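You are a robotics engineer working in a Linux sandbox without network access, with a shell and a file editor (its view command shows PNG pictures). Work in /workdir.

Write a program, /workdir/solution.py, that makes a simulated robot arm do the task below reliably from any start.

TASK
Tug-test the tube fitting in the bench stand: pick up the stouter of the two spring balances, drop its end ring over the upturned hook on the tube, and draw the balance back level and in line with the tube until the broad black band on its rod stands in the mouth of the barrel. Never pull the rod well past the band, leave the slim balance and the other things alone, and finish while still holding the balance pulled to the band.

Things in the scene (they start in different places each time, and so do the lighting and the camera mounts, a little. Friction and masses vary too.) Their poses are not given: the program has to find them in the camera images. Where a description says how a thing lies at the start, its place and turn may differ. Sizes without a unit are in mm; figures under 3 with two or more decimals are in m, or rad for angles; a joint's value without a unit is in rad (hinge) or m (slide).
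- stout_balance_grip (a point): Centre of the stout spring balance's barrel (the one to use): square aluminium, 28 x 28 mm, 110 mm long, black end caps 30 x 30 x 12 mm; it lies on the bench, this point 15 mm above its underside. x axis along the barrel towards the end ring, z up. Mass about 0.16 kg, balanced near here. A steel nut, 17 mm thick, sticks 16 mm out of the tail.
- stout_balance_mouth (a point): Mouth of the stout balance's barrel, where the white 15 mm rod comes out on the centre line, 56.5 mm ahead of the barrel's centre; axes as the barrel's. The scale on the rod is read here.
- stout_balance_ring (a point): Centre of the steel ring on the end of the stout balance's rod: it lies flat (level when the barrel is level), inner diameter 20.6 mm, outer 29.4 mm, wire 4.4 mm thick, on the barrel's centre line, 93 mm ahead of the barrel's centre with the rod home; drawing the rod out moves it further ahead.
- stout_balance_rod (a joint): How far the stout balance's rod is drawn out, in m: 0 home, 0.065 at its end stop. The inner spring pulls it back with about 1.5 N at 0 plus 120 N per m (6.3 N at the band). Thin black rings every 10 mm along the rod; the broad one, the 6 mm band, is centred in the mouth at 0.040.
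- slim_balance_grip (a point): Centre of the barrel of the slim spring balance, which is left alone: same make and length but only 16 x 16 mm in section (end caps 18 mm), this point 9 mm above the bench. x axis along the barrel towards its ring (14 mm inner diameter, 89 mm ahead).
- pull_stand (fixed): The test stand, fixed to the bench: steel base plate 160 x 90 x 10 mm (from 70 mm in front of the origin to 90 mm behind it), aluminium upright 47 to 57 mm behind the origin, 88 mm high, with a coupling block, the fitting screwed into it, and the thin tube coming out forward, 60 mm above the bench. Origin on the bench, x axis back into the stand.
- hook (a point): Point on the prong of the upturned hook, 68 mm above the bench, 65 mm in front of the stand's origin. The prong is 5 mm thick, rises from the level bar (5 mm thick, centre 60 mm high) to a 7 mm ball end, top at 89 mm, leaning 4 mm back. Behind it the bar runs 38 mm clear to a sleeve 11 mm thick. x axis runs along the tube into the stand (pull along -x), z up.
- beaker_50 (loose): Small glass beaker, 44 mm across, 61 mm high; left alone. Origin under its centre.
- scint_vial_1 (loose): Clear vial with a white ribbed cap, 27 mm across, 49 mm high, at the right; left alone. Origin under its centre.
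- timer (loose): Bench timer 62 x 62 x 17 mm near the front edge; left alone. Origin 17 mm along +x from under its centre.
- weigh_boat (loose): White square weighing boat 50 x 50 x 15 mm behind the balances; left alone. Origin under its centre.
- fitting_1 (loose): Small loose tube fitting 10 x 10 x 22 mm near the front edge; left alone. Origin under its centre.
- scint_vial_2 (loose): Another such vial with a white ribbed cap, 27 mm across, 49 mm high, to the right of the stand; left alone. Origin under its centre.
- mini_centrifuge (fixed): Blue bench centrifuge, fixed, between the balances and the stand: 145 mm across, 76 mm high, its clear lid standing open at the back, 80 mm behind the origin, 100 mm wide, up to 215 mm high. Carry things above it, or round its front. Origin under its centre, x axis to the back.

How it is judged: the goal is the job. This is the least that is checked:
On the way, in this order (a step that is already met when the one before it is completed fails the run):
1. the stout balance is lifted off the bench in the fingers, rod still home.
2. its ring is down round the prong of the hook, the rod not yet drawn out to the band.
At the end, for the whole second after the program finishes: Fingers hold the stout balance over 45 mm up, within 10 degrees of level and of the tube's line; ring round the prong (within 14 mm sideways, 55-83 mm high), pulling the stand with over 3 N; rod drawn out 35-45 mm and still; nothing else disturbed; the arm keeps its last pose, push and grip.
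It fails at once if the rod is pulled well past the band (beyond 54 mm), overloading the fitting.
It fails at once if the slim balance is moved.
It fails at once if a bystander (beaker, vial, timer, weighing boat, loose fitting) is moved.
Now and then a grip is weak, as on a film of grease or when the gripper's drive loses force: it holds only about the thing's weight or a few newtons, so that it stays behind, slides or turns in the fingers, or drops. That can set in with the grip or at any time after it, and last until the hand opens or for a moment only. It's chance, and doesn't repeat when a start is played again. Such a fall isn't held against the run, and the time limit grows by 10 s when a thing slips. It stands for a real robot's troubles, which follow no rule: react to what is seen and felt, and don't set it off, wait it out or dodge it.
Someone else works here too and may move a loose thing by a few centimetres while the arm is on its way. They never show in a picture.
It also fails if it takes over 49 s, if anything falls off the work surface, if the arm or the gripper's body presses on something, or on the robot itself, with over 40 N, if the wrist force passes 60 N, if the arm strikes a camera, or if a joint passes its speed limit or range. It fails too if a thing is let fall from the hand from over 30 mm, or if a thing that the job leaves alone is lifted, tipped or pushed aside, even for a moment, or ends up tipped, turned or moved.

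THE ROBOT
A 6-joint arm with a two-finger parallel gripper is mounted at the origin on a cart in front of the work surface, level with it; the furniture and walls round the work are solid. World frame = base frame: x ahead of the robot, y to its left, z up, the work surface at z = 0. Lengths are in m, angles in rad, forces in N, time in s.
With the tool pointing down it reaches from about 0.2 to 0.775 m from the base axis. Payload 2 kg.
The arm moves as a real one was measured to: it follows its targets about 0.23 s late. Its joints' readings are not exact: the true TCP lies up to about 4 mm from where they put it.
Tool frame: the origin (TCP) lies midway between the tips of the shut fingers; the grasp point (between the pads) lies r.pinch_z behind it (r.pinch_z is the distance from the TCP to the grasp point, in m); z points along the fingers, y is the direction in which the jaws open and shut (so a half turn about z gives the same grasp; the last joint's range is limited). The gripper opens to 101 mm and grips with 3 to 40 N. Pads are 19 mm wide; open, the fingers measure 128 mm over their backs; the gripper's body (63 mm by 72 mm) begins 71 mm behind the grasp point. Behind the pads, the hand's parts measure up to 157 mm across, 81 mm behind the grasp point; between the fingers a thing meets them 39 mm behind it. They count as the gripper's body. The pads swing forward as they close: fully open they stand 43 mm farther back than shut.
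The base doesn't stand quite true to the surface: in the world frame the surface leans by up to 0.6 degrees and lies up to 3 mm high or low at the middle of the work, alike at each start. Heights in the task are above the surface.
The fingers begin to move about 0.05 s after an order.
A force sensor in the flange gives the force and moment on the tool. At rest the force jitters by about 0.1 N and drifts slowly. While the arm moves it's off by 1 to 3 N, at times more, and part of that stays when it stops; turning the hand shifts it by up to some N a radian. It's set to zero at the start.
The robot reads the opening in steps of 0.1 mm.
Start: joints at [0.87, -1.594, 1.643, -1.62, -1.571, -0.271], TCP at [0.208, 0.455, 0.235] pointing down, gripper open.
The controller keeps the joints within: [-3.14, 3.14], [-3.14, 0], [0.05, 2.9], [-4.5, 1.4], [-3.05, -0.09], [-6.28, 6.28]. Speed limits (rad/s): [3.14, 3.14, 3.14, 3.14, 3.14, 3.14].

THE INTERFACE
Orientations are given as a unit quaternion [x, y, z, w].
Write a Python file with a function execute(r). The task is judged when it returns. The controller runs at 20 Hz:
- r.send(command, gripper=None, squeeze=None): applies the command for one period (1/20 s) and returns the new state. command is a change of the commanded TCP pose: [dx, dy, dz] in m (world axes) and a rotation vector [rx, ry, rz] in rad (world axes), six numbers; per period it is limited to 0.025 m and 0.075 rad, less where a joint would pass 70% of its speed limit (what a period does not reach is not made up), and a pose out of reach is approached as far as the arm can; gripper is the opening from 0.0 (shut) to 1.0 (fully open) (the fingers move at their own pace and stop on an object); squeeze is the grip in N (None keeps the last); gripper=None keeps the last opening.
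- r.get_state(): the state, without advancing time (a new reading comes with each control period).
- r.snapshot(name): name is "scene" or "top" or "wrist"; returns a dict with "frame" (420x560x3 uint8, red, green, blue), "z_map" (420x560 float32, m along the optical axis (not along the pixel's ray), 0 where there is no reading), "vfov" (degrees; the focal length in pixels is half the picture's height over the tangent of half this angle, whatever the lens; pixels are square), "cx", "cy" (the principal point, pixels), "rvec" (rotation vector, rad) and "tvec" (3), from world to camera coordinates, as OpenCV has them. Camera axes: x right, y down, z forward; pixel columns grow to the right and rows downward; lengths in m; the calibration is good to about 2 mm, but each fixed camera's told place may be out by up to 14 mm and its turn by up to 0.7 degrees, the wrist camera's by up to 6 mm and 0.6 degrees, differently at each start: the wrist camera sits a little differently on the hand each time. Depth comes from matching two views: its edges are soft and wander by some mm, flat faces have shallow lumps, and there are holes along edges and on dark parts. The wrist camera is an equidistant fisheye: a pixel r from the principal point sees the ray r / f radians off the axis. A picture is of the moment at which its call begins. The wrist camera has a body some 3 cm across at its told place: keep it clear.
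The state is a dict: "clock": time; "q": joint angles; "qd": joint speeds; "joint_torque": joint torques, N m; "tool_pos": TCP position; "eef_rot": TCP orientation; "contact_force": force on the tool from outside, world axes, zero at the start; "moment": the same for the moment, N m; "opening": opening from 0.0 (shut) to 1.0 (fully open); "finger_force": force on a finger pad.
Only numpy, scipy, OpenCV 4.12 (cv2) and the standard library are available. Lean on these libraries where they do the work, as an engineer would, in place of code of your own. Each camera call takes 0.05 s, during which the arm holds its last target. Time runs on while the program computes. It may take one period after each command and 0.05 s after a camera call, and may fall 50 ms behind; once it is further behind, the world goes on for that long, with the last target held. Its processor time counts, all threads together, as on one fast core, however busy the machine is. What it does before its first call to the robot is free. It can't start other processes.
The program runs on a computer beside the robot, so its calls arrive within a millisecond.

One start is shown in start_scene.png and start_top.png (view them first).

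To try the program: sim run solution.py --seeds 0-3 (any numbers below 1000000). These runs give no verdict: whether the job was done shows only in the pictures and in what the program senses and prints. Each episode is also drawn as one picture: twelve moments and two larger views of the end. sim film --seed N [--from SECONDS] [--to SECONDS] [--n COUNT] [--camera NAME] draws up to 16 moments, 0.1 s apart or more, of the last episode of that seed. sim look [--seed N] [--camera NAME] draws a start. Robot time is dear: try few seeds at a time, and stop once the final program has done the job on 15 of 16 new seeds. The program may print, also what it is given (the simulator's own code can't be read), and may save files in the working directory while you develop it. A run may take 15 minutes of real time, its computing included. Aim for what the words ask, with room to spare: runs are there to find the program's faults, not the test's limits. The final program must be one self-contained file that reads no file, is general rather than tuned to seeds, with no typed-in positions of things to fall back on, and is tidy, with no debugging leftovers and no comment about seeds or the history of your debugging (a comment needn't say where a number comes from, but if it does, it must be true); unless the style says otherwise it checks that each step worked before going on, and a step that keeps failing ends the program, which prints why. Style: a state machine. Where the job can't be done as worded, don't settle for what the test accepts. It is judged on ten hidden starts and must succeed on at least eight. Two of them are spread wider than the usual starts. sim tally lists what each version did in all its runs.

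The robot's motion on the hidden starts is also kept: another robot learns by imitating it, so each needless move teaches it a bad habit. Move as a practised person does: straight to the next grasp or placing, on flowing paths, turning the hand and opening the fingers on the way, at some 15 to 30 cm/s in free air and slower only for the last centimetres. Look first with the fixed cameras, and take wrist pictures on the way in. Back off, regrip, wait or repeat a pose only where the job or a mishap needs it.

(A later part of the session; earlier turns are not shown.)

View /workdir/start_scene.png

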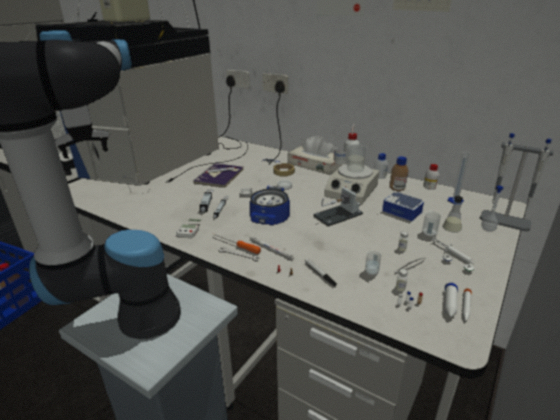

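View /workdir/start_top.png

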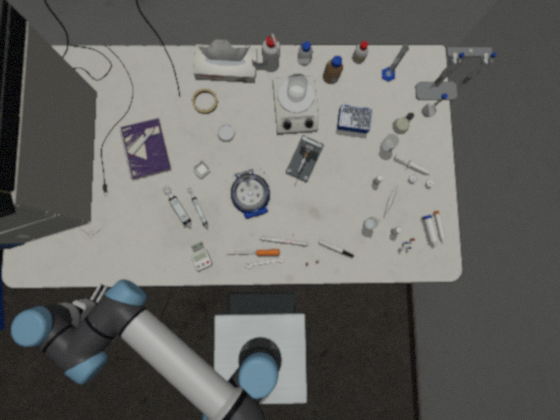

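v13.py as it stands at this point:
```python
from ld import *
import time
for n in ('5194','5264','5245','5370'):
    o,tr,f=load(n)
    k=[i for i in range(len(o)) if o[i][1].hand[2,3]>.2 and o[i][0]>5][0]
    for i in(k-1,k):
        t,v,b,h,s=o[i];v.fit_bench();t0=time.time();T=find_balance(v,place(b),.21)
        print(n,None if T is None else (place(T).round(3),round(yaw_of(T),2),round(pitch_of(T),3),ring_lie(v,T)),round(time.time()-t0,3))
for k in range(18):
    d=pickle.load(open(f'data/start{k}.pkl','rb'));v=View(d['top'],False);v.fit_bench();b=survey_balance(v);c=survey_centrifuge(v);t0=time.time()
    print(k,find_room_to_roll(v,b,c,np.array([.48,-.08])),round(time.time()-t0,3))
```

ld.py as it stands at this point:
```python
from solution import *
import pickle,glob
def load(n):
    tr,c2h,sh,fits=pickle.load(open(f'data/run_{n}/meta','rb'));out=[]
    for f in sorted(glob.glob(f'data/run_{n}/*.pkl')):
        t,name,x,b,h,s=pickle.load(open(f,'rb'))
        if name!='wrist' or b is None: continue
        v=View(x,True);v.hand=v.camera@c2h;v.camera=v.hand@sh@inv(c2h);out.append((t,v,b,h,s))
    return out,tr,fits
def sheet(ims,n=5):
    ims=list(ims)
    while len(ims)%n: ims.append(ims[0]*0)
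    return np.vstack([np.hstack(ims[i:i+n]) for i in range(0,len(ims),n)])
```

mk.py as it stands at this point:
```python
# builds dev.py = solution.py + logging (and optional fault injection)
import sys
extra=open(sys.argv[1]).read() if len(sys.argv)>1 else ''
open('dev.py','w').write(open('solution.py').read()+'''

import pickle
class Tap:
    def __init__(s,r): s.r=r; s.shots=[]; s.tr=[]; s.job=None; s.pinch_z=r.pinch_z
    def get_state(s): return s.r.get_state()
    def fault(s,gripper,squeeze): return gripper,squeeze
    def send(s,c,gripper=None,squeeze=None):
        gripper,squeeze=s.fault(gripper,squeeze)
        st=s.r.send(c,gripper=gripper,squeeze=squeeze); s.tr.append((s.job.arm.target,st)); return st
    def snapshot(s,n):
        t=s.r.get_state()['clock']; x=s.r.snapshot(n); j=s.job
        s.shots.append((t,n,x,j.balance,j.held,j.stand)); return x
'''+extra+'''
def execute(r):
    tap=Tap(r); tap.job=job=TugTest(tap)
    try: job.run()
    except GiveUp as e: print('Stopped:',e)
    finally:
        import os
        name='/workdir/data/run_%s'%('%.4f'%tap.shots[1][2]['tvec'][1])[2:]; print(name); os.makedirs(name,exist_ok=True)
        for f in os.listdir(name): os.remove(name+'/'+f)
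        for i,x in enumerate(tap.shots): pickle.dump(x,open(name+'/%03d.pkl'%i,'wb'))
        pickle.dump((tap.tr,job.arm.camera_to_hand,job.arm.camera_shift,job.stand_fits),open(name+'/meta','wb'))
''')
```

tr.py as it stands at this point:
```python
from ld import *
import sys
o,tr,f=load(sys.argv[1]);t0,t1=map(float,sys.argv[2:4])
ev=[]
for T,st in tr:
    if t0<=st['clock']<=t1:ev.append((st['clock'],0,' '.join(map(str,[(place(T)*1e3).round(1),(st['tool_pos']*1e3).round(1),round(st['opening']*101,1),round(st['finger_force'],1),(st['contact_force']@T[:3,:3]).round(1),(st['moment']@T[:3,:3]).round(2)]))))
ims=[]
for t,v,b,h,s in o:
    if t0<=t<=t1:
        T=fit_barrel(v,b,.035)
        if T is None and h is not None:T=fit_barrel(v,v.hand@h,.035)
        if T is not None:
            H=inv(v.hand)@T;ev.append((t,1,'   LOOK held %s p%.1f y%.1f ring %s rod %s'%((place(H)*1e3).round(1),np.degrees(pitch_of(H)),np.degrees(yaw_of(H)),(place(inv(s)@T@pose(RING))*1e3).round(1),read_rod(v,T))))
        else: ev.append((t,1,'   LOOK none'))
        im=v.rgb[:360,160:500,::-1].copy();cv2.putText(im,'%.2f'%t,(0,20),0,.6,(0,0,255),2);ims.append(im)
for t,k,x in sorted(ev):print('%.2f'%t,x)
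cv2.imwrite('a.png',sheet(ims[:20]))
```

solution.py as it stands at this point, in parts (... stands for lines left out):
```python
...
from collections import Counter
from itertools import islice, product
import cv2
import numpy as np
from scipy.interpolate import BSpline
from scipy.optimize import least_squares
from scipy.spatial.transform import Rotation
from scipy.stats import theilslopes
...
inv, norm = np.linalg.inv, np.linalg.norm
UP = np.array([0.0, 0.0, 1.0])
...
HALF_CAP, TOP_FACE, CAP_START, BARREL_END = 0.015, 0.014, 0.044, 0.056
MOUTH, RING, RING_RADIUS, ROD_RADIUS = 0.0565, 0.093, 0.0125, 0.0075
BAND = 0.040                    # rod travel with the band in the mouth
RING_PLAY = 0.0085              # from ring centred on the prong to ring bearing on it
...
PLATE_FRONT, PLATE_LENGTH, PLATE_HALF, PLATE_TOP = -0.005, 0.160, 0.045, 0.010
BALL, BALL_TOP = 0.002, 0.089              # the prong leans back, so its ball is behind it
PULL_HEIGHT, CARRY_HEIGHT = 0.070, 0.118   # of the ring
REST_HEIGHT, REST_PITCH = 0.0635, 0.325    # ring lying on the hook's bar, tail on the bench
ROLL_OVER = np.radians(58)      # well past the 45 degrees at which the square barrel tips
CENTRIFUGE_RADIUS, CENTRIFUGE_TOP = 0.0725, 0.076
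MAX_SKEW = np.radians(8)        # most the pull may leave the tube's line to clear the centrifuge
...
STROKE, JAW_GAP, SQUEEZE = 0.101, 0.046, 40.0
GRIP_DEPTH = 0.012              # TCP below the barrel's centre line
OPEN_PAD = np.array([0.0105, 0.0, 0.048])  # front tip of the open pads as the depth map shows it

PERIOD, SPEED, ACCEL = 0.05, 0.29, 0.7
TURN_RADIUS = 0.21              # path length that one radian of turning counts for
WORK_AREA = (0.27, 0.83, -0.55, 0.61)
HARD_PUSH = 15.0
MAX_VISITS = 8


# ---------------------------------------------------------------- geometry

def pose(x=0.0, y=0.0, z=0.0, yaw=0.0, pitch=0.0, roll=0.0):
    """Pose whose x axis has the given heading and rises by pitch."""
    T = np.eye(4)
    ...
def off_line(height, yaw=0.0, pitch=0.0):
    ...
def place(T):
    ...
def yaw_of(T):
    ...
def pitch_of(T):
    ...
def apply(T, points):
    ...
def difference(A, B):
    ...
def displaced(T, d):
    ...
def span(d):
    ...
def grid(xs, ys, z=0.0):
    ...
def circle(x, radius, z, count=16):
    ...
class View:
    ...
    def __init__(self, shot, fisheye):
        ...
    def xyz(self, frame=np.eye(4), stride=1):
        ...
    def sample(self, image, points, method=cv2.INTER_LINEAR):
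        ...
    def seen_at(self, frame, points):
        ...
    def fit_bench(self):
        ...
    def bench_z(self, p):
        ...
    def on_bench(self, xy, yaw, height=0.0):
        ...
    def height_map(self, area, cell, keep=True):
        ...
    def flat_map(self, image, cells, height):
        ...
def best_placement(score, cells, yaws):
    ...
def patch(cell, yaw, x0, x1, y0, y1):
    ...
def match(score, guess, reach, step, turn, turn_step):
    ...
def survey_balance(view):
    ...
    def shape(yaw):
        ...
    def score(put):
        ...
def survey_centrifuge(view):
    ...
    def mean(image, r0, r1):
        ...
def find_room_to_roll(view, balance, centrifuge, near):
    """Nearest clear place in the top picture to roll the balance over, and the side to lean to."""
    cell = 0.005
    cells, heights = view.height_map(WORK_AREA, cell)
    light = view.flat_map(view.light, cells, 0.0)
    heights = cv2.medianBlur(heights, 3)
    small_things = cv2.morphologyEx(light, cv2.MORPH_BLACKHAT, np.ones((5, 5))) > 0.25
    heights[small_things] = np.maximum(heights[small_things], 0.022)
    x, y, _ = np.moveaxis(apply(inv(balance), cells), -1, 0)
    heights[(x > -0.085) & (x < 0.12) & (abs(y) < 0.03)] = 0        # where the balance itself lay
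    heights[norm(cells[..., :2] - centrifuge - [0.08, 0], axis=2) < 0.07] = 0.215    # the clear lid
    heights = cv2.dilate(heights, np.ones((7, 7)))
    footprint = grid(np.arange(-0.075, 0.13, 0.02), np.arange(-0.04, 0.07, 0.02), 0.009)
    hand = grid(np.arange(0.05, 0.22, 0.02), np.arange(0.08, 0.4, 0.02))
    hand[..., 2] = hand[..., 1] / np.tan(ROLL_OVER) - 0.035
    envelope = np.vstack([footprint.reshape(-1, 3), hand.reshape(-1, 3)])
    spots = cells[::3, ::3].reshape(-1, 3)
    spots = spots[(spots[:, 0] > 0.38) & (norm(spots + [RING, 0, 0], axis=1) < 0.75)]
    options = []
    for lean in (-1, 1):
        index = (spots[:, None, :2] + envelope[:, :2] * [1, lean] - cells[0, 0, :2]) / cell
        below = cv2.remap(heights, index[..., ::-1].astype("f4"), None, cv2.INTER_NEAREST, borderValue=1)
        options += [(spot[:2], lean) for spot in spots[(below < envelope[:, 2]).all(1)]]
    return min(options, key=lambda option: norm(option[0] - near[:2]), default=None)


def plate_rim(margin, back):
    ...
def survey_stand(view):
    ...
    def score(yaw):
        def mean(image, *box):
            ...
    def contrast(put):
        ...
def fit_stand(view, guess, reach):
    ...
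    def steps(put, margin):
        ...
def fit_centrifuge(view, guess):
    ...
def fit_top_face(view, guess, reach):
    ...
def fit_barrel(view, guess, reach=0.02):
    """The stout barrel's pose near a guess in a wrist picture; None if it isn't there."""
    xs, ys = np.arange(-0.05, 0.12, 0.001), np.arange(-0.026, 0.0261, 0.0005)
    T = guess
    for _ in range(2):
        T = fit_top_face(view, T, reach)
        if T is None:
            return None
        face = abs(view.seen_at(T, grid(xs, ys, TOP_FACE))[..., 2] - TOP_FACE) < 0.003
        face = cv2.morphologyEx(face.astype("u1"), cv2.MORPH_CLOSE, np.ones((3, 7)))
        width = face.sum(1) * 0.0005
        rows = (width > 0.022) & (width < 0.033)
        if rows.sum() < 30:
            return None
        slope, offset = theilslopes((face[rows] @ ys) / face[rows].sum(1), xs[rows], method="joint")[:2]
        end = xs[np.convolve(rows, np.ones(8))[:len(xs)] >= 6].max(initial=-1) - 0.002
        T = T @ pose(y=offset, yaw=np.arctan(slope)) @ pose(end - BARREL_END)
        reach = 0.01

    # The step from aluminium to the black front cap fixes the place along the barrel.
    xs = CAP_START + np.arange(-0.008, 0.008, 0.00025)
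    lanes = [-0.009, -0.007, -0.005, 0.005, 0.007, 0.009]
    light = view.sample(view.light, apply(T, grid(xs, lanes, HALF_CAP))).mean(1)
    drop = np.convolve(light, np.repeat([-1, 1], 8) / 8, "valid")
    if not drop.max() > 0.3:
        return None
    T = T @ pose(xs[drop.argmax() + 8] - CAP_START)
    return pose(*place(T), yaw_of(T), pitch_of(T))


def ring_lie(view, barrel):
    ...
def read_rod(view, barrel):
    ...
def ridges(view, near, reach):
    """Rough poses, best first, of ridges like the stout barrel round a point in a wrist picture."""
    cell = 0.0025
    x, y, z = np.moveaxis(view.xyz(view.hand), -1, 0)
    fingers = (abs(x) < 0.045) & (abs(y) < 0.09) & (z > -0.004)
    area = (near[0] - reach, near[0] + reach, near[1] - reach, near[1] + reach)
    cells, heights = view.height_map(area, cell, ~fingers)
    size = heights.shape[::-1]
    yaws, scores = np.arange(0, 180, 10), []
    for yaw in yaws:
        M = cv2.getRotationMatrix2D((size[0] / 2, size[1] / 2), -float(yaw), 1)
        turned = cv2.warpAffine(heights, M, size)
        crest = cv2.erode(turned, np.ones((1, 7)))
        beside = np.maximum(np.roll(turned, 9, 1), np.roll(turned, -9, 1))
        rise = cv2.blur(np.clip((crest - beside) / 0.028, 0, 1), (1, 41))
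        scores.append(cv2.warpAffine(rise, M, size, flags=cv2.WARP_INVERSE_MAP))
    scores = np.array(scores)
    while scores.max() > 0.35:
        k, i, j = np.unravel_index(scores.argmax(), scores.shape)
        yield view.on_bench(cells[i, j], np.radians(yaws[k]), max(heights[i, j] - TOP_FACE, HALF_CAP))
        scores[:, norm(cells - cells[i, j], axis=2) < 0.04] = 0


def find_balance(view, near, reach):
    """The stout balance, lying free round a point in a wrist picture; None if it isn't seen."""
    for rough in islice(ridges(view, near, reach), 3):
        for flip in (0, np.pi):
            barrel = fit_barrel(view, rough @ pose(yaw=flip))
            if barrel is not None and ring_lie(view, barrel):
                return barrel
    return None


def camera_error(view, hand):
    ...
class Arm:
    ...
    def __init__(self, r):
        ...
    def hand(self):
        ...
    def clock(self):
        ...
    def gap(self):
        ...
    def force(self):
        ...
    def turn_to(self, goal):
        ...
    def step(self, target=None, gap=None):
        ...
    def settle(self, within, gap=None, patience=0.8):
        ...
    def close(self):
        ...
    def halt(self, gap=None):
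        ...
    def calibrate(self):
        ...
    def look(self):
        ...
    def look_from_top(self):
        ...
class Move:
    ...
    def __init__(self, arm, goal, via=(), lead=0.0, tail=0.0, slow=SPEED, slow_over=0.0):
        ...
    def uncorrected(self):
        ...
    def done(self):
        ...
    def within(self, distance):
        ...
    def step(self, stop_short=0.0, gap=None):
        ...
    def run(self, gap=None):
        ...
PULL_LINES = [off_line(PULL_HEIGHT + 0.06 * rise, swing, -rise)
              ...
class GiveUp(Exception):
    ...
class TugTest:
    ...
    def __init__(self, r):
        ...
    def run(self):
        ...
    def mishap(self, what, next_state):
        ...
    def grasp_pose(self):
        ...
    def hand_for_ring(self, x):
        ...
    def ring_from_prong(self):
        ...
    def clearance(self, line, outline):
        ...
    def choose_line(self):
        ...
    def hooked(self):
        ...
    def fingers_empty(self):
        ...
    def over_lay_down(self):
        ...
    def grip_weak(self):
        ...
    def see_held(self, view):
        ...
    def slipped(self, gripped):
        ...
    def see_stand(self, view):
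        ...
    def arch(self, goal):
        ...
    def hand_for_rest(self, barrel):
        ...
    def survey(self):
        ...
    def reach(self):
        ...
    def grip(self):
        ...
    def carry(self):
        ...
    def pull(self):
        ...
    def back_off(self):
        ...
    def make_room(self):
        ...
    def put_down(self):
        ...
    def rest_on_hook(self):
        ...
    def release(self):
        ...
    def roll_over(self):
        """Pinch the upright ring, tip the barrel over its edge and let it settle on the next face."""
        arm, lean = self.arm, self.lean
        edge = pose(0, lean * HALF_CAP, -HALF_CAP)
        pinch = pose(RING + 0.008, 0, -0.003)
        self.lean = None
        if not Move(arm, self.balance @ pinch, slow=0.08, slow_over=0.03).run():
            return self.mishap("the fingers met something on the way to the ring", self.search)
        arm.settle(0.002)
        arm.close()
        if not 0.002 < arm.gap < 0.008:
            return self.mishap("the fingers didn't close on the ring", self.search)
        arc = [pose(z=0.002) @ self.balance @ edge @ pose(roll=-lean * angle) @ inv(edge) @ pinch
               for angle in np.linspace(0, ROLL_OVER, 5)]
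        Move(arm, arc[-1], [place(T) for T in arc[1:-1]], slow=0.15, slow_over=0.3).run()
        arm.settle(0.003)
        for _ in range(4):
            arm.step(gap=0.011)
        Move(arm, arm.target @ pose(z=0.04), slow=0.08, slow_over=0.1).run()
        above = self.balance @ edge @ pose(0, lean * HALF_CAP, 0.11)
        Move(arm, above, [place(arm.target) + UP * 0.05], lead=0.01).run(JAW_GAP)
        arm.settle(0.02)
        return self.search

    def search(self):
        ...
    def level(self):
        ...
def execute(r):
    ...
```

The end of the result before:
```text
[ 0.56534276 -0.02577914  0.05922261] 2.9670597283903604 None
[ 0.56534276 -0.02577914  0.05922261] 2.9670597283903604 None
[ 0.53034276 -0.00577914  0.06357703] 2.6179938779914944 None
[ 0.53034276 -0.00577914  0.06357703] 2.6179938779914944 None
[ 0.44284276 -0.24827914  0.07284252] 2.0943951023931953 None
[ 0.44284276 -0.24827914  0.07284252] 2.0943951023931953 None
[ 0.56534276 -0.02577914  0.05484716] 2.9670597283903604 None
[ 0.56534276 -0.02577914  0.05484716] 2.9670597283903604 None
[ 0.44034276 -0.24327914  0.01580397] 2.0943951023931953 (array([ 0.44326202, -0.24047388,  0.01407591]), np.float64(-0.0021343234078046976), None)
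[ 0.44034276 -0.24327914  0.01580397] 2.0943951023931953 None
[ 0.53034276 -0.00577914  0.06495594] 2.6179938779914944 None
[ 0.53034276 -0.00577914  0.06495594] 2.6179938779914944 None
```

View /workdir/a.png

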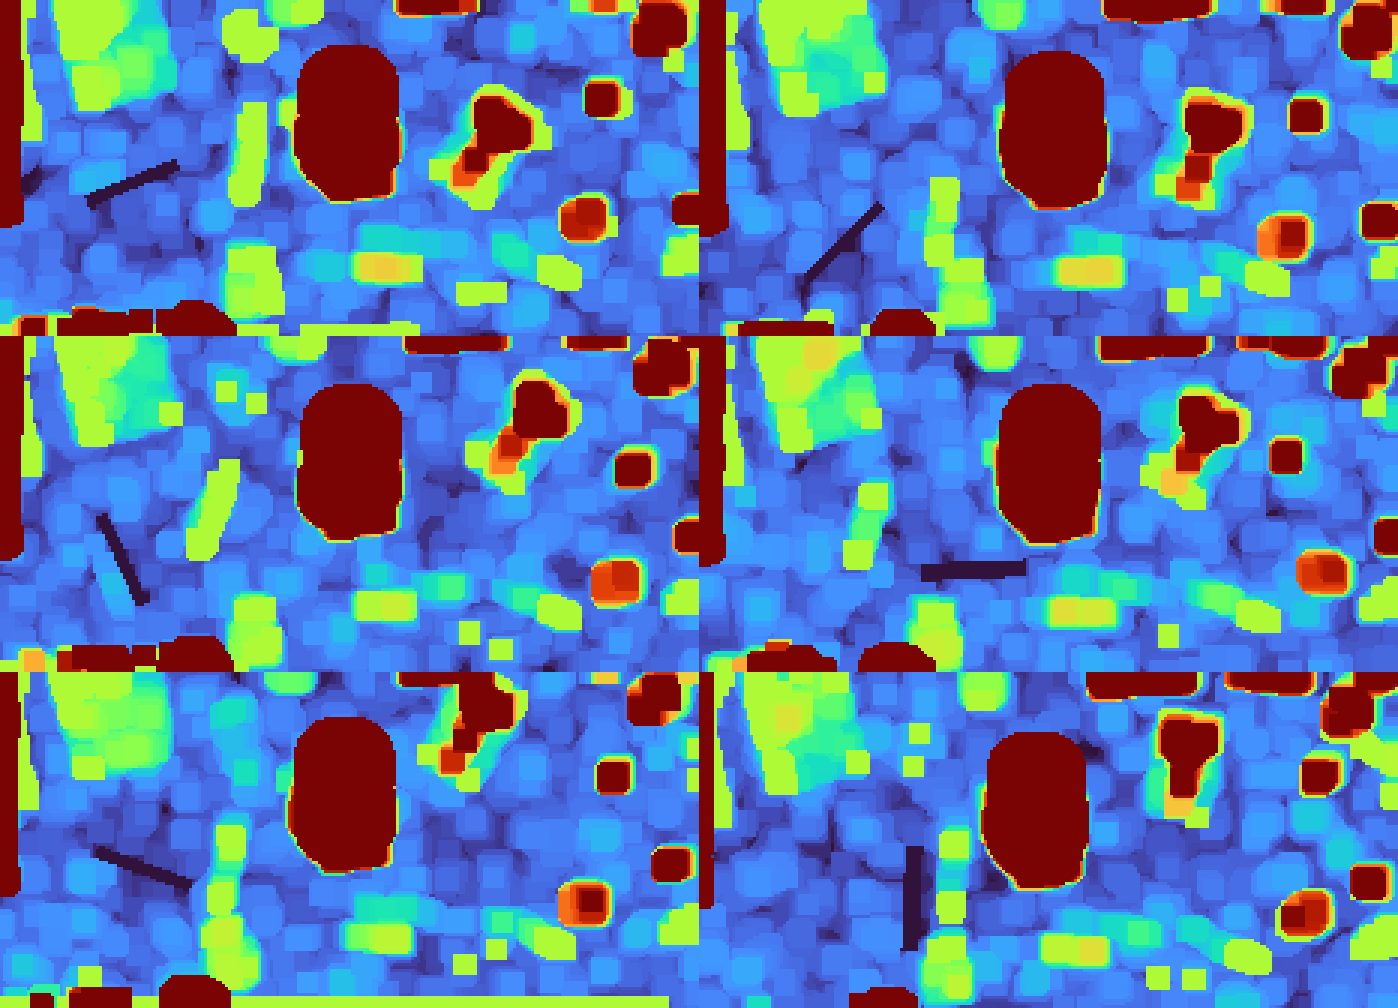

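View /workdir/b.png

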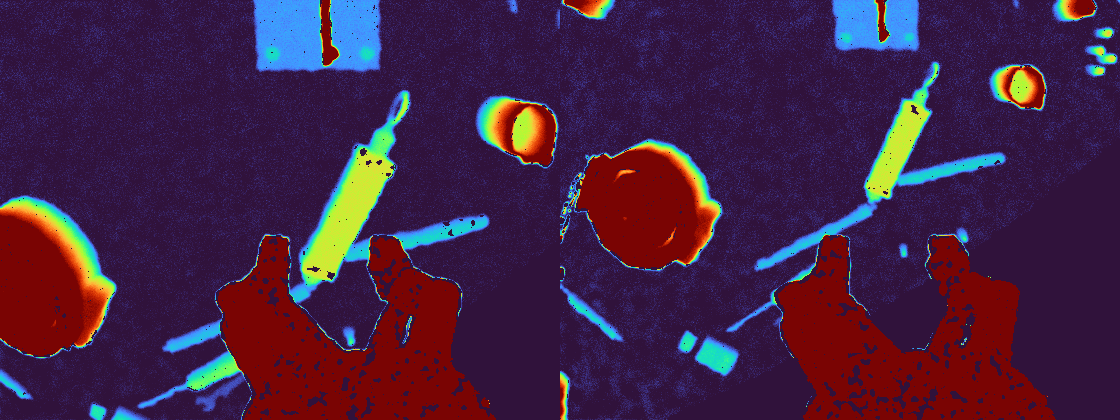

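```bash
cd /workdir; python3 - <<'E'
s=open('solution.py').read()
def rep(a,b):
    global s
    assert s.count(a)==1,a
    s=s.replace(a,b)
rep("heights = cv2.medianBlur(heights, 3)","heights = cv2.blur(heights, (3, 3))")
rep("np.arange(-0.04, 0.07, 0.02), 0.009)","np.arange(-0.04, 0.07, 0.02), 0.011)")
rep("""    fingers = (abs(x) < 0.045) & (abs(y) < 0.09) & (z > -0.004)
""","""    fingers = (abs(x) < 0.045) & (abs(y) < 0.09) & (z > -0.004)
    fingers = cv2.dilate(fingers.astype("u1"), np.ones((11, 11))) > 0    # with their soft edges
""")
rep("islice(ridges(view, near, reach), 3)","islice(ridges(view, near, reach), 5)")
open('solution.py','w').write(s)
E
python3 v13.py
cat > v15.py <<'E'
from ld import *
import solution as S,inspect
src=inspect.getsource(fit_barrel).replace("        if rows.sum() < 30","        print(place(T),(width*1e3).astype(int))\n        if rows.sum() < 30").replace("    if not drop.max()","    print(light.round(1))\n    if not drop.max()")
exec(src)
o,tr,f=load('5264')
k=[i for i in range(len(o)) if o[i][1].hand[2,3]>.2 and o[i][0]>5][0]
t,v,b,h,s=o[k];print(fit_barrel(v,pose(.44034,-.24328,.0158,2.094+np.pi)))
E
python3 v15.py
```

```text
5194 (array([ 0.488, -0.056,  0.015]), np.float64(-1.17), np.float64(-0.015), 'upright') 0.031
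5194 (array([ 0.489, -0.056,  0.016]), np.float64(-1.18), np.float64(-0.011), 'upright') 0.024
5264 (array([ 0.446, -0.243,  0.014]), np.float64(-1.07), np.float64(0.002), 'upright') 0.03
5264 None 0.052
5245 (array([ 0.529, -0.075,  0.016]), np.float64(-0.59), np.float64(-0.001), 'upright') 0.027
5245 (array([ 0.529, -0.074,  0.015]), np.float64(-0.56), np.float64(0.002), 'upright') 0.025
5370 (array([ 0.486, -0.165,  0.014]), np.float64(0.08), np.float64(0.007), 'upright') 0.021
5370 (array([ 0.487, -0.164,  0.014]), np.float64(0.09), np.float64(0.009), 'upright') 0.018
0 None 0.015
1 (array([0.615, 0.17 ]), 1) 0.016
2 (array([0.465, 0.5  ]), -1) 0.016
3 (array([0.45 , 0.515]), -1) 0.016
4 (array([0.48, 0.17]), 1) 0.015
5 (array([0.42, 0.5 ]), -1) 0.016
6 (array([0.39 , 0.485]), -1) 0.016
7 (array([0.48, 0.17]), 1) 0.016
8 (array([0.45, 0.5 ]), -1) 0.015
9 (array([0.39 , 0.485]), -1) 0.015
10 (array([ 0.51, -0.1 ]), -1) 0.016
11 (array([ 0.495, -0.115]), -1) 0.016
12 (array([0.525, 0.185]), 1) 0.016
13 (array([ 0.48, -0.13]), -1) 0.016
14 (array([0.465, 0.185]), 1) 0.016
15 (array([0.465, 0.185]), 1) 0.016
16 (array([0.39, 0.47]), -1) 0.015
17 (array([0.495, 0.2  ]), 1) 0.016
[ 0.44033234 -0.24326672  0.01402905] [29 29 29 28 28 28 27 27 26 25 25 25 24 25 25 25 26 26 26 26 26 26 26 26
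 26 25 25 25 25 25 25 25 25 25 25 25 25 25 25 24 24 24 26 24 24 25 24 24
 24 25 25 25 24 24 24 25 25 26 26 26 26 26 27 27 27 26 26 26 25 25 25 25
 25 25 25 25 25 25 25 25 25 26 26 26 27 26 25 25 25 25 25 25 25 25 26 25
 25 26 23 23 23 23 24 23 22 18 13  1  0  0  0  0  0  0  0  0  0  0  0  0
  0  0  0  0  0  0  0  0  0  0  0  0  0  0  0  0  0  0  0  0  1  1  1  2
  1  1  0  0  0  0  0  0  0  0  0  0  0  0  0  0  0  0  0  0  0  0  0  0
  0  0]
[ 0.44223331 -0.23867461  0.01408619] [10 10 24 27 28 29 28 28 28 27 26 26 25 25 25 25 24 24 25 25 26 26 26 26
 26 26 26 26 26 25 25 25 25 25 25 25 25 25 25 25 25 25 25 25 25 25 24 24
 24 24 25 25 26 25 25 25 25 25 25 25 26 26 26 26 26 26 26 27 26 26 25 25
 25 25 25 26 25 25 25 24 24 25 25 25 26 26 26 27 25 25 24 24 24 25 25 25
 25 25 25 26 21 21 20 23 23 24 23 25 18 15  1  0  0  0  0  0  0  0  0  0
  0  0  0  0  0  0  0  0  0  0  0  0  0  0  0  0  0  0  0  0  0  0  0  1
  1  1  2  1  1  0  0  0  1  1  0  0  0  0  0  0  0  0  0  0  0  0  0  0
  0  0]
[5.1 5.1 5.1 5.1 5.1 5.1 5.1 5.1 5.1 5.1 5.1 5.1 5.1 5.1 5.1 5.1 5.1 5.1
 5.1 5.1 5.1 5.1 5.1 5.1 5.1 5.1 5.1 5.1 5.1 5.1 5.1 5.1 5.1 5.1 5.1 5.1
 5.1 5.1 5.1 5.1 5.1 5.1 5.1 5.1 5.1 5.1 5.1 5.1 5.1 5.1 5.1 5.1 5.1 5.1
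 5.1 5.1 5.1 5.1 5.1 5.1 5.1 5.1 5.1 5.1]
None
```

```bash
cd /workdir; python3 - <<'E'
s=open('solution.py').read()
def rep(a,b):
    global s
    assert s.count(a)==1,a
    s=s.replace(a,b)
rep("rows = (width > 0.022) & (width < 0.033)","rows = (width > 0.02) & (width < 0.033)")
rep("        end = xs[np.convolve(rows, np.ones(8))[:len(xs)] >= 6].max(initial=-1) - 0.002\n",
"        solid = np.convolve((width > 0.015) & (width < 0.035), np.ones(8))[:len(xs)] >= 6\n        end = xs[solid].max(initial=-1) - 0.002\n")
rep("""    hand = grid(np.arange(0.05, 0.22, 0.02), np.arange(0.08, 0.4, 0.02))
    hand[..., 2] = hand[..., 1] / np.tan(ROLL_OVER) - 0.035
    envelope = np.vstack([footprint.reshape(-1, 3), hand.reshape(-1, 3)])
""","""    hand = grid(np.arange(0.05, 0.16, 0.02), np.arange(0.08, 0.4, 0.02))
    camera = grid(np.arange(0.17, 0.22, 0.02), np.arange(0.12, 0.19, 0.02), 0.07)
    hand[..., 2] = hand[..., 1] / np.tan(ROLL_OVER) - 0.035
    envelope = np.vstack([part.reshape(-1, 3) for part in (footprint, hand, camera)])
""")
open('solution.py','w').write(s)
E
python3 v13.py | cut -c1-100; python3 mk.py f_drop.py; sim run dev.py --seeds 11,14
```

```text
5194 (array([ 0.488, -0.056,  0.015]), np.float64(-1.17), np.float64(-0.013), 'upright') 0.026
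5194 (array([ 0.489, -0.056,  0.016]), np.float64(-1.18), np.float64(-0.011), 'upright') 0.024
5264 (array([ 0.446, -0.243,  0.014]), np.float64(-1.07), np.float64(0.002), 'upright') 0.028
5264 (array([ 0.445, -0.243,  0.014]), np.float64(-1.07), np.float64(-0.002), 'upright') 0.027
5245 (array([ 0.529, -0.075,  0.015]), np.float64(-0.59), np.float64(-0.0), 'upright') 0.024
5245 (array([ 0.529, -0.074,  0.015]), np.float64(-0.56), np.float64(0.002), 'upright') 0.022
5370 (array([ 0.486, -0.165,  0.014]), np.float64(0.09), np.float64(0.011), 'upright') 0.018
5370 (array([ 0.487, -0.164,  0.014]), np.float64(0.09), np.float64(0.013), 'upright') 0.017
0 (array([0.42, 0.32]), -1) 0.013
1 (array([0.615, 0.17 ]), 1) 0.014
2 (array([0.465, 0.5  ]), -1) 0.014
3 (array([0.405, 0.32 ]), -1) 0.014
4 (array([0.48, 0.17]), 1) 0.014
5 (array([0.405, 0.32 ]), -1) 0.014
6 (array([0.405, 0.29 ]), -1) 0.014
7 (array([0.48, 0.17]), 1) 0.013
8 (array([0.435, 0.305]), -1) 0.013
9 (array([0.42 , 0.305]), -1) 0.013
10 (array([ 0.51, -0.1 ]), -1) 0.014
11 (array([ 0.495, -0.115]), -1) 0.014
12 (array([0.525, 0.185]), 1) 0.014
13 (array([ 0.48, -0.13]), -1) 0.014
14 (array([0.465, 0.185]), 1) 0.014
15 (array([0.465, 0.185]), 1) 0.013
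16 (array([0.405, 0.32 ]), -1) 0.014
17 (array([0.495, 0.2  ]), 1) 0.013
seed 11: ran (50.21 s, 0.26 s of it while the program computed)
  peaks (forces smoothed over 0.04 s; joint_speed as a share of its limit): {'wrist_N': 16.38, 'joint_speed': 0.4}
  printed:
     0.00 s  survey
     0.00 s  reach
     4.70 s  grip
     5.15 s  carry
    INJECT 8.65 [ 0.45095873 -0.19359687  0.10518796]
     9.00 s    the balance is slipping in the fingers
     9.00 s  put_down
     9.35 s    the balance slipped out of the fingers
     9.35 s  release
     9.75 s  search
     9.75 s  reach
    11.15 s  grip
    11.65 s    the balance lies on its side
    11.65 s  make_room
    11.65 s  put_down
    14.60 s  release
    14.80 s  roll_over
    16.60 s    the fingers didn't close on the ring
    16.60 s  search
    17.35 s  reach
    19.05 s  grip
    19.40 s    the balance lies on its side
    19.40 s  make_room
    19.40 s  put_down
    19.85 s  release
    20.05 s  roll_over
    21.85 s    the fingers didn't close on the ring
    21.85 s  search
    22.60 s  reach
    24.30 s  grip
    24.65 s    the balance lies on its side
    24.65 s  make_room
    24.65 s  put_down
    25.10 s  release
    25.30 s  roll_over
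    27.10 s    the fingers didn't close on the ring
    27.10 s  search
    27.85 s  reach
    29.55 s  grip
    29.90 s    the balance lies on its side
    29.90 s  make_room
    29.90 s  put_down
    30.30 s  release
    30.50 s  roll_over
    32.30 s    the fingers didn't close on the ring
    32.30 s  search
    33.05 s  reach
    34.75 s  grip
    35.10 s    the balance lies on its side
    35.10 s  make_room
    35.10 s  put_down
    35.50 s  release
    35.70 s  roll_over
    37.50 s    the fingers didn't close on the ring
    37.50 s  search
    38.25 s  reach
    39.95 s  grip
    40.30 s    the balance lies on its side
    40.30 s  make_room
    40.30 s  put_down
    40.75 s  release
    40.95 s  roll_over
    42.75 s    the fingers didn't close on the ring
    42.75 s  search
    43.50 s  reach
    45.25 s  grip
    45.60 s    the balance lies on its side
    45.60 s  make_room
    45.60 s  put_down
    46.05 s  release
    46.25 s  roll_over
    48.05 s    the fingers didn't close on the ring
    48.05 s  search
    Stopped: 'reach' keeps failing; last trouble: the fingers didn't close on the ring
    /workdir/data/run_5264
seed 14: ran (48.83 s, 0.33 s of it while the program computed)
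  peaks (forces smoothed over 0.04 s; joint_speed as a share of its limit): {'wrist_N': 19.12, 'joint_speed': 0.37}
  printed:
     0.00 s  survey
     0.00 s  reach
     2.94 s  grip
     3.29 s  carry
    INJECT 6.5417 [ 0.48818466 -0.05277469  0.1069569 ]
     6.69 s    the balance is slipping in the fingers
     6.69 s  put_down
     7.24 s    the balance slipped out of the fingers
     7.24 s  release
     7.74 s  search
     7.74 s  reach
     9.34 s  grip
     9.74 s    the balance lies on its side
     9.74 s  make_room
     9.74 s  put_down
    13.64 s  release
    13.84 s  roll_over
    15.64 s    the fingers didn't close on the ring
    15.64 s  search
    16.39 s  reach
    17.94 s  grip
    18.44 s    the balance lies on its side
    18.44 s  make_room
    18.44 s  put_down
    18.79 s  release
    18.99 s  roll_over
    20.79 s    the fingers didn't close on the ring
    20.79 s  search
    21.54 s  reach
    23.09 s  grip
    23.59 s    the balance lies on its side
    23.59 s  make_room
    23.59 s  put_down
    23.99 s  release
    24.19 s  roll_over
    25.99 s    the fingers didn't close on the ring
    25.99 s  search
    26.74 s  reach
    28.29 s  grip
    28.79 s    the balance lies on its side
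    28.79 s  make_room
    28.79 s  put_down
    29.14 s  release
    29.34 s  roll_over
    31.14 s    the fingers didn't close on the ring
    31.14 s  search
    31.89 s  reach
    33.44 s  grip
    33.94 s    the balance lies on its side
    33.94 s  make_room
    33.94 s  put_down
    34.29 s  release
    34.49 s  roll_over
    36.29 s    the fingers didn't close on the ring
    36.29 s  search
    37.04 s  reach
    38.59 s  grip
    39.09 s    the balance lies on its side
    39.09 s  make_room
    39.09 s  put_down
    39.44 s  release
    39.64 s  roll_over
    41.44 s    the fingers didn't close on the ring
    41.44 s  search
    42.19 s  reach
    43.74 s  grip
    44.24 s    the balance lies on its side
    44.24 s  make_room
    44.24 s  put_down
    44.59 s  release
    44.79 s  roll_over
    46.59 s    the fingers didn't close on the ring
    46.59 s  search
    Stopped: 'reach' keeps failing; last trouble: the fingers didn't close on the ring
    /workdir/data/run_5370
seed 11 drawn, picture: /workdir/pics/film_41_11.png
seed 14 drawn, picture: /workdir/pics/film_41_14.png
2 run
```

```bash
cd /workdir; python3 tr.py 5264 14.5 17.0 | cut -c1-120;  sim film --seed 11 --from 14.8 --to 16.7 --n 8 --camera wrist
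```

```text
14.55 [ 495.4 -145.     7.5] [ 495.3 -144.9   10. ] 26.9 35.8 [-1.1  0.1 -0.9] [-0.   -0.    0.01]
14.60 [ 495.4 -145.     7.5] [ 495.3 -144.9    9.1] 26.9 35.8 [-0.9  0.9 -1.1] [-0.01  0.    0.01]
14.65 [ 495.3 -144.9    9.1] [ 495.2 -144.9    8.5] 26.9 35.8 [-1.   1.3 -0.6] [-0.01  0.    0.01]
14.70 [ 495.3 -144.9    9.1] [ 495.3 -144.9    8.2] 32.0 0.0 [-1.1  1.4  1. ] [-0.01 -0.01  0.01]
14.75 [ 495.3 -144.9    9.1] [ 495.3 -145.     8.3] 38.3 0.0 [-1.1  1.5  0.8] [-0.01 -0.01  0.01]
14.80 [ 495.3 -144.9    9.1] [ 495.3 -145.     8.5] 44.8 0.0 [-1.3  1.1  1. ] [-0.01 -0.    0.01]
14.80    LOOK held [-0.9  0.8  5.4] p0.4 y0.8 ring [-60.8 146.5  15.6] rod None
14.90 [ 497.  -144.9    9.2] [ 495.3 -145.     8.8] 46.0 0.0 [-1.   1.3  1.2] [-0.   -0.01  0.01]
14.95 [ 500.5 -144.8    9.3] [ 495.4 -144.9    8.9] 46.0 0.0 [-1.2  1.1  0.9] [-0.01  0.01  0.02]
15.00 [ 505.7 -144.7    9.4] [ 495.9 -144.9    9. ] 46.0 0.0 [-1.7  0.9  0.4] [-0.01  0.04  0.02]
15.05 [ 512.7 -144.6    9.6] [ 497.2 -144.9    9.1] 46.0 0.0 [-1.9  0.8  0.4] [-0.    0.07  0.03]
15.10 [ 521.5 -144.4    9.8] [ 499.5 -144.8    9.1] 46.0 0.0 [-1.7  1.6  0.8] [-0.01  0.08  0.02]
15.15 [ 531.1 -144.2   10. ] [ 503.2 -144.8    9.3] 46.0 0.0 [-2.5  1.   1. ] [-0.    0.08  0.02]
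15.20 [ 539.8 -144.    10.2] [ 508.2 -144.8    9.5] 46.0 0.0 [-3.3  1.4 -0.5] [-0.01  0.08  0.02]
15.25 [ 547.6 -143.8   10.4] [ 514.5 -144.7    9.8] 46.0 0.0 [-2.3  1.7 -0.7] [-0.02  0.04  0.02]
15.30 [ 554.5 -143.7   10.5] [ 521.6 -144.7   10. ] 46.0 0.0 [-2.   0.9  0.4] [-0.    0.02  0.01]
15.35 [ 560.4 -143.5   10.7] [ 529.  -144.6   10.2] 46.0 0.0 [-2.1  1.7 -0.5] [-0.01 -0.01  0.01]
15.40 [ 565.4 -143.4   10.8] [ 536.3 -144.4   10.4] 46.0 0.0 [-2.   0.7 -0.2] [-0.01 -0.03  0.01]
15.45 [ 569.4 -143.3   10.9] [ 543.3 -144.3   10.5] 46.0 0.0 [-1.3 -0.6 -0.4] [-0.02 -0.04  0.01]
15.50 [ 573.4 -143.3   11. ] [ 549.7 -144.1   10.6] 46.0 0.0 [-1.7  0.6  0. ] [ 0.01 -0.05  0.01]
15.55 [ 577.4 -143.2   11.1] [ 555.6 -143.9   10.8] 46.0 0.0 [-0.9  1.4 -0.6] [-0.02 -0.04  0.01]
15.60 [ 581.4 -143.1   11.2] [ 560.9 -143.8   10.8] 46.0 0.0 [-1.   1.8  0.9] [-0.   -0.03  0.02]
15.65 [ 585.4 -143.    11.3] [ 565.8 -143.6   10.9] 46.0 0.0 [-0.   1.9  1. ] [-0.01 -0.02  0.01]
15.70 [ 589.3 -142.9   11.4] [ 570.4 -143.5   11. ] 46.0 0.0 [-1.3  0.9  0.8] [-0.01 -0.01  0.01]
15.75 [ 593.1 -142.8   11.5] [ 574.8 -143.4   11.1] 46.0 0.0 [-1.9 -0.1  0.9] [-0.   -0.03  0.01]
15.80 [ 595.2 -142.8   11.5] [ 579.1 -143.3   11.2] 46.0 0.0 [-1.3  0.7  0.8] [-0.01 -0.02  0.02]
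15.85 [ 595.4 -142.8   11.5] [ 583.1 -143.2   11.3] 46.0 0.0 [-1.9  0.6  1.2] [-0.   -0.04  0.02]
15.90 [ 595.4 -142.8   11.5] [ 586.6 -143.1   11.4] 46.0 0.0 [-1.7  0.4  0. ] [-0.   -0.06  0.03]
15.95 [ 595.4 -142.8   11.5] [ 589.3 -143.    11.5] 46.0 0.0 [-0.1  1.1  0.3] [ 0.   -0.05  0.02]
16.00 [ 595.4 -142.8   11.5] [ 591.3 -142.9   11.5] 46.0 0.0 [-0.4  1.1 -0.3] [-0.   -0.05  0.02]
16.05 [ 595.4 -142.8   11.5] [ 592.6 -142.9   11.4] 46.0 0.0 [-1.1  1.5  0.4] [-0.02 -0.03  0.01]
16.10 [ 595.4 -142.8   11.5] [ 593.5 -142.8   11.4] 46.0 0.0 [-1.2  1.6 -0.2] [-0.03 -0.01  0.02]
16.15 [ 595.4 -142.8   11.5] [ 594.2 -142.8   11.5] 46.0 0.0 [-1.3  0.9  0.2] [-0.   -0.02  0.01]
16.20 [ 595.4 -142.8   11.5] [ 594.6 -142.8   11.5] 40.9 0.0 [-1.1  0.8  0.1] [-0.02 -0.01  0.01]
16.25 [ 595.4 -142.8   11.5] [ 594.9 -142.8   11.5] 34.6 0.0 [-1.1  0.8 -0.3] [-0.01 -0.02  0.01]
16.30 [ 595.4 -142.8   11.5] [ 595.  -142.8   11.5] 28.3 0.0 [-1.3  0.6 -0.2] [-0.01  0.    0.01]
16.35 [ 595.4 -142.8   11.5] [ 595.1 -142.8   11.5] 21.8 0.0 [-1.1  1.   0.3] [-0.01  0.    0.02]
16.40 [ 595.4 -142.8   11.5] [ 595.2 -142.8   11.5] 15.5 0.0 [-1.3  0.8 -0.1] [-0.    0.01  0.01]
16.45 [ 595.4 -142.8   11.5] [ 595.3 -142.8   11.5] 9.2 0.0 [-1.2  0.9 -0.2] [-0.01  0.    0.01]
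16.50 [ 595.4 -142.8   11.5] [ 595.3 -142.8   11.5] 3.2 12.9 [-0.9  0.9  1.5] [ 0.06 -0.15 -0.01]
16.55 [ 595.4 -142.8   11.5] [ 595.4 -142.8   11.6] 1.9 29.2 [-1.6  1.1  1.7] [ 0.1   0.15 -0.  ]
16.60 [ 595.4 -142.8   11.5] [ 595.4 -142.8   11.6] 1.9 29.2 [-1.7  1.   1.8] [ 0.07  0.16 -0.01]
16.65 [ 595.4 -142.8   13.3] [ 595.4 -142.8   11.6] 1.9 29.2 [-1.7  1.   1.4] [0.07 0.16 0.  ]
16.70 [ 595.4 -142.8   16.8] [ 595.3 -142.8   11.6] 7.0 0.0 [-1.4  1.  -0. ] [-0.02  0.    0.01]
16.75 [ 595.4 -142.8   22. ] [ 595.3 -142.8   12.1] 13.3 0.0 [-1.6  0.7 -0.4] [-0.01  0.01  0.02]
16.80 [ 595.4 -142.8   29. ] [ 595.3 -142.7   13.3] 19.6 0.0 [-1.5  0.5 -0.9] [-0.    0.01  0.01]
16.85 [ 595.4 -142.8   37.8] [ 595.2 -142.7   15.6] 26.1 0.0 [-1.2  1.3 -0.1] [-0.01  0.01  0.02]
16.90 [ 595.4 -142.8   48.3] [ 595.2 -142.7   19.3] 32.4 0.0 [-0.7  1.6 -0.2] [0.01 0.01 0.02]
16.95 [ 595.4 -142.8   60.5] [ 595.3 -142.7   24.3] 38.7 0.0 [-1.6  1.4 -1.2] [-0.02  0.02  0.01]
17.00 [ 595.4 -142.8   72.8] [ 595.3 -142.8   30.9] 44.9 0.0 [-0.9  1.  -1.3] [-0.01 -0.01  0.02]
picture: /workdir/pics/part_1_11.png
```

```bash
cd /workdir; sed -i 's/if not 0.002 < arm.gap < 0.008/if not 0.0007 < arm.gap < 0.008/; s/^MAX_VISITS = 8/MAX_VISITS = 5/' solution.py; python3 mk.py f_drop.py; sim run dev.py --seeds 11,14
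```

```text
seed 11: stopped at 49.00 s: out of time (49.0 s, 0.2 s of it while the program computed)
  peaks (forces smoothed over 0.04 s; joint_speed as a share of its limit): {'wrist_N': 16.96, 'joint_speed': 0.4}
  printed:
     0.00 s  survey
     0.00 s  reach
     4.70 s  grip
     5.15 s  carry
    INJECT 8.65 [ 0.45095873 -0.19359687  0.10518796]
     9.00 s    the balance is slipping in the fingers
     9.00 s  put_down
     9.35 s    the balance slipped out of the fingers
     9.35 s  release
     9.75 s  search
     9.75 s  reach
    11.15 s  grip
    11.65 s    the balance lies on its side
    11.65 s  make_room
    11.65 s  put_down
    14.60 s  release
    14.80 s  roll_over
    20.60 s  search
    20.60 s  reach
    22.15 s  grip
    22.65 s    the balance lies on its side
    22.65 s  make_room
    22.65 s  put_down
    24.45 s  release
    24.65 s  roll_over
    30.45 s  search
    30.45 s  reach
    32.20 s  grip
    32.55 s    the balance lies on its side
    32.55 s  make_room
    32.55 s  put_down
    34.40 s  release
    34.60 s  roll_over
    40.40 s  search
    40.40 s  reach
    42.15 s  grip
    42.50 s    the balance lies on its side
    42.50 s  make_room
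    42.50 s  put_down
    44.35 s  release
    44.55 s  roll_over
    /workdir/data/run_5264
seed 14: ran (15.95 s, 0.2 s of it while the program computed)
  peaks (forces smoothed over 0.04 s; joint_speed as a share of its limit): {'wrist_N': 18.1, 'joint_speed': 0.37}
  printed:
     0.00 s  survey
     0.00 s  reach
     2.95 s  grip
     3.30 s  carry
    INJECT 6.55 [ 0.48791392 -0.05234187  0.10690264]
     6.70 s    the balance is slipping in the fingers
     6.70 s  put_down
     7.25 s    the balance slipped out of the fingers
     7.25 s  release
     7.75 s  search
     7.75 s  reach
     9.75 s  grip
    10.15 s  carry
    12.65 s  pull
    Holding: rod out 39.5 mm, pull 6.7 N, 0.2 degrees off the tube's line
    /workdir/data/run_5370
seed 11 drawn, picture: /workdir/pics/film_43_11.png
seed 14 drawn, picture: /workdir/pics/film_43_14.png
2 run
```

```bash
cd /workdir; python3 tr.py 5264 16.4 20.7 | cut -c1-120 | awk 'NR%2';  sim film --seed 11 --from 16.5 --to 20.6 --n 16 --camera wrist
```

```text
16.40 [ 595.4 -142.8   11.5] [ 595.2 -142.8   11.5] 15.5 0.0 [-1.3  0.8 -0.1] [-0.    0.01  0.01]
16.50 [ 595.4 -142.8   11.5] [ 595.3 -142.8   11.5] 3.2 12.9 [-0.9  0.9  1.5] [ 0.06 -0.15 -0.01]
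16.60 [ 595.4 -142.8   11.5] [ 595.4 -142.8   11.6] 1.9 29.2 [-1.7  1.   1.8] [ 0.07  0.16 -0.01]
16.70 [ 595.4 -143.3   12.3] [ 595.3 -142.8   11.6] 1.9 29.2 [-2.   1.3  1.5] [ 0.02  0.22 -0.01]
16.80 [ 595.4 -144.2   13.6] [ 595.3 -142.8   11.8] 1.9 29.1 [-2.2  1.2  0.3] [ 0.08  0.22 -0.02]
16.90 [ 595.4 -145.2   14.9] [ 595.3 -143.1   12.3] 1.9 29.1 [-1.1  1.9 -0.1] [-0.03  0.02  0.  ]
17.00 [ 595.4 -146.1   16. ] [ 595.2 -143.8   13. ] 1.9 29.0 [-0.9  1.  -1.1] [-0.15 -0.09  0.02]
17.10 [ 595.4 -146.9   16.9] [ 595.1 -144.7   13.7] 1.9 29.0 [-1.7 -0.2 -0.9] [-0.29 -0.06  0.02]
17.20 [ 595.4 -147.9   17.7] [ 594.9 -145.5   14.6] 1.9 29.0 [-1.7 -0.5 -0.9] [-0.44 -0.03  0.01]
17.30 [ 595.4 -148.9   18.4] [ 594.9 -146.4   15.4] 1.9 29.0 [-1.6 -0.2 -0.9] [-0.58  0.    0.02]
17.40 [ 595.4 -149.9   18.9] [ 594.8 -147.2   16.2] 1.9 29.0 [-1.8 -0.2 -0.5] [-0.72  0.01  0.03]
17.50 [ 595.5 -151.    19.3] [ 594.8 -148.2   16.9] 1.9 29.0 [-1.2 -0.7 -0.3] [-0.87  0.    0.03]
17.60 [ 595.5 -152.1   19.7] [ 594.8 -149.2   17.5] 1.9 29.0 [-0.5 -0.5 -1.1] [-1.01  0.01  0.03]
17.70 [ 595.5 -153.3   20. ] [ 594.8 -150.2   18.1] 1.9 29.1 [-1.  -1.8  0.2] [-1.14  0.02  0.03]
17.80 [ 595.5 -154.6   20.3] [ 594.8 -151.3   18.5] 1.9 29.1 [-0.5 -0.4  0.7] [-1.26  0.02  0.03]
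17.90 [ 595.5 -156.    20.4] [ 594.8 -152.5   19. ] 1.9 29.1 [-1.7 -0.5  1.2] [-1.38  0.02  0.03]
18.00 [ 595.5 -157.6   20.5] [ 594.9 -153.8   19.3] 1.9 29.1 [-1.6 -2.8  0.2] [-1.48  0.02  0.02]
18.10 [ 595.6 -159.2   20.6] [ 594.9 -155.2   19.5] 1.9 29.1 [-2.3 -2.6  0.2] [-1.6   0.02  0.02]
18.20 [ 595.6 -160.    20.6] [ 595.  -156.9   19.7] 1.9 29.1 [-1.8 -3.6 -0.6] [-1.69  0.02  0.03]
18.30 [ 595.6 -160.    20.6] [ 595.1 -158.4   19.7] 1.9 29.1 [-1.8 -3.7 -0.1] [-1.8  -0.01  0.03]
18.40 [ 595.6 -160.    20.6] [ 595.3 -159.4   20. ] 1.9 29.1 [-1.2 -3.1 -0.3] [-1.8  -0.02  0.02]
18.50 [ 595.6 -160.    20.6] [ 595.4 -159.7   20.2] 1.9 29.1 [-1.2 -2.9 -0.4] [-1.81 -0.01  0.03]
18.60 [ 595.6 -160.    20.6] [ 595.5 -159.9   20.4] 7.0 0.2 [-1.1 -1.9 -0.3] [-1.54 -0.07 -0.03]
18.70 [ 595.6 -160.    20.6] [ 595.5 -160.    20.5] 11.0 0.3 [-0.9 -2.7 -0.1] [-1.67 -0.01 -0.03]
18.80 [ 595.6 -164.5   23.4] [ 595.5 -160.1   20.6] 11.0 0.3 [-1.3 -2.7 -0.5] [-1.67  0.   -0.02]
18.90 [ 595.7 -171.2   27.6] [ 595.5 -161.5   21.5] 11.0 0.3 [-1.4 -2.  -0. ] [-1.68  0.07 -0.02]
19.00 [ 595.8 -178.    31.8] [ 595.6 -165.4   23.9] 11.0 0.3 [-1.7 -2.9 -0.3] [-1.65  0.08 -0.02]
19.10 [ 595.8 -184.8   36.1] [ 595.7 -170.8   27.3] 11.0 0.3 [-1.6 -2.8 -0.8] [-1.68  0.08 -0.02]
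19.20 [ 595.9 -191.6   40.3] [ 595.8 -177.    31.1] 11.0 0.3 [-1.8 -1.8 -0.4] [-1.67  0.07 -0.03]
19.30 [ 595.9 -193.9   41.8] [ 595.9 -183.5   35.1] 11.0 0.3 [-0.5 -1.4 -0.2] [-1.67  0.08 -0.03]
19.40 [ 595.6 -193.9   47. ] [ 595.9 -188.7   38.5] 16.1 0.3 [-1.9 -2.6 -0.4] [-1.67  0.04 -0.03]
19.50 [ 593.3 -193.4   56.9] [ 595.7 -191.5   42. ] 28.8 0.3 [-1.1 -3.1 -0.6] [-1.7   0.04 -0.03]
19.60 [ 587.9 -192.4   67.3] [ 594.8 -192.7   47.8] 41.5 0.3 [-1.  -3.6 -0.6] [-1.74  0.01 -0.04]
19.70 [ 578.9 -190.6   77.2] [ 592.  -192.9   55.8] 46.0 0.3 [-0.4 -3.7 -0.4] [-1.73 -0.1  -0.05]
19.80 [ 568.3 -188.6   85. ] [ 586.7 -192.1   65. ] 46.0 0.2 [ 1.1 -3.7 -1.6] [-1.6  -0.13 -0.05]
19.90 [ 557.5 -186.5   90.8] [ 578.8 -190.4   74. ] 46.0 0.2 [-0.5 -4.1 -0.1] [-1.44 -0.11 -0.04]
20.00 [ 546.4 -184.3   95.5] [ 569.3 -188.1   81.6] 46.0 0.1 [-1.1 -1.3 -1.6] [-1.2  -0.03 -0.03]
20.10 [ 534.8 -182.1   99.6] [ 558.9 -185.7   87.7] 46.0 0.0 [-1.1 -2.5 -1.2] [-0.97 -0.02 -0.01]
20.20 [ 522.2 -179.6  103.1] [ 547.9 -183.4   92.5] 46.0 0.0 [ 1.  -0.2  1.3] [-0.79 -0.01 -0.  ]
20.30 [ 510.8 -177.4  105.8] [ 536.3 -181.    96.6] 46.0 0.0 [-1.4 -0.8  1.7] [-0.57 -0.01 -0.01]
20.40 [ 501.6 -175.6  107.6] [ 524.7 -178.7  100.2] 46.0 0.0 [-0.3 -0.8  1.6] [-0.35  0.    0.  ]
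20.50 [ 495.6 -174.4  108.7] [ 514.1 -176.8  103.4] 46.0 0.0 [-1.3  2.   0.4] [-0.18  0.02  0.01]
20.60 [ 494.2 -174.2  108.9] [ 505.3 -175.4  105.9] 46.0 0.0 [-1.8  0.3 -0.3] [-0.07  0.05 -0.  ]
20.70 [ 493.8 -173.7  107.9] [ 499.6 -174.6  107.5] 46.0 0.0 [-1.5  1.2 -0.4] [-0.01  0.05  0.01]
picture: /workdir/pics/part_2_11.png
```

View /workdir/pics/part_2_11.png

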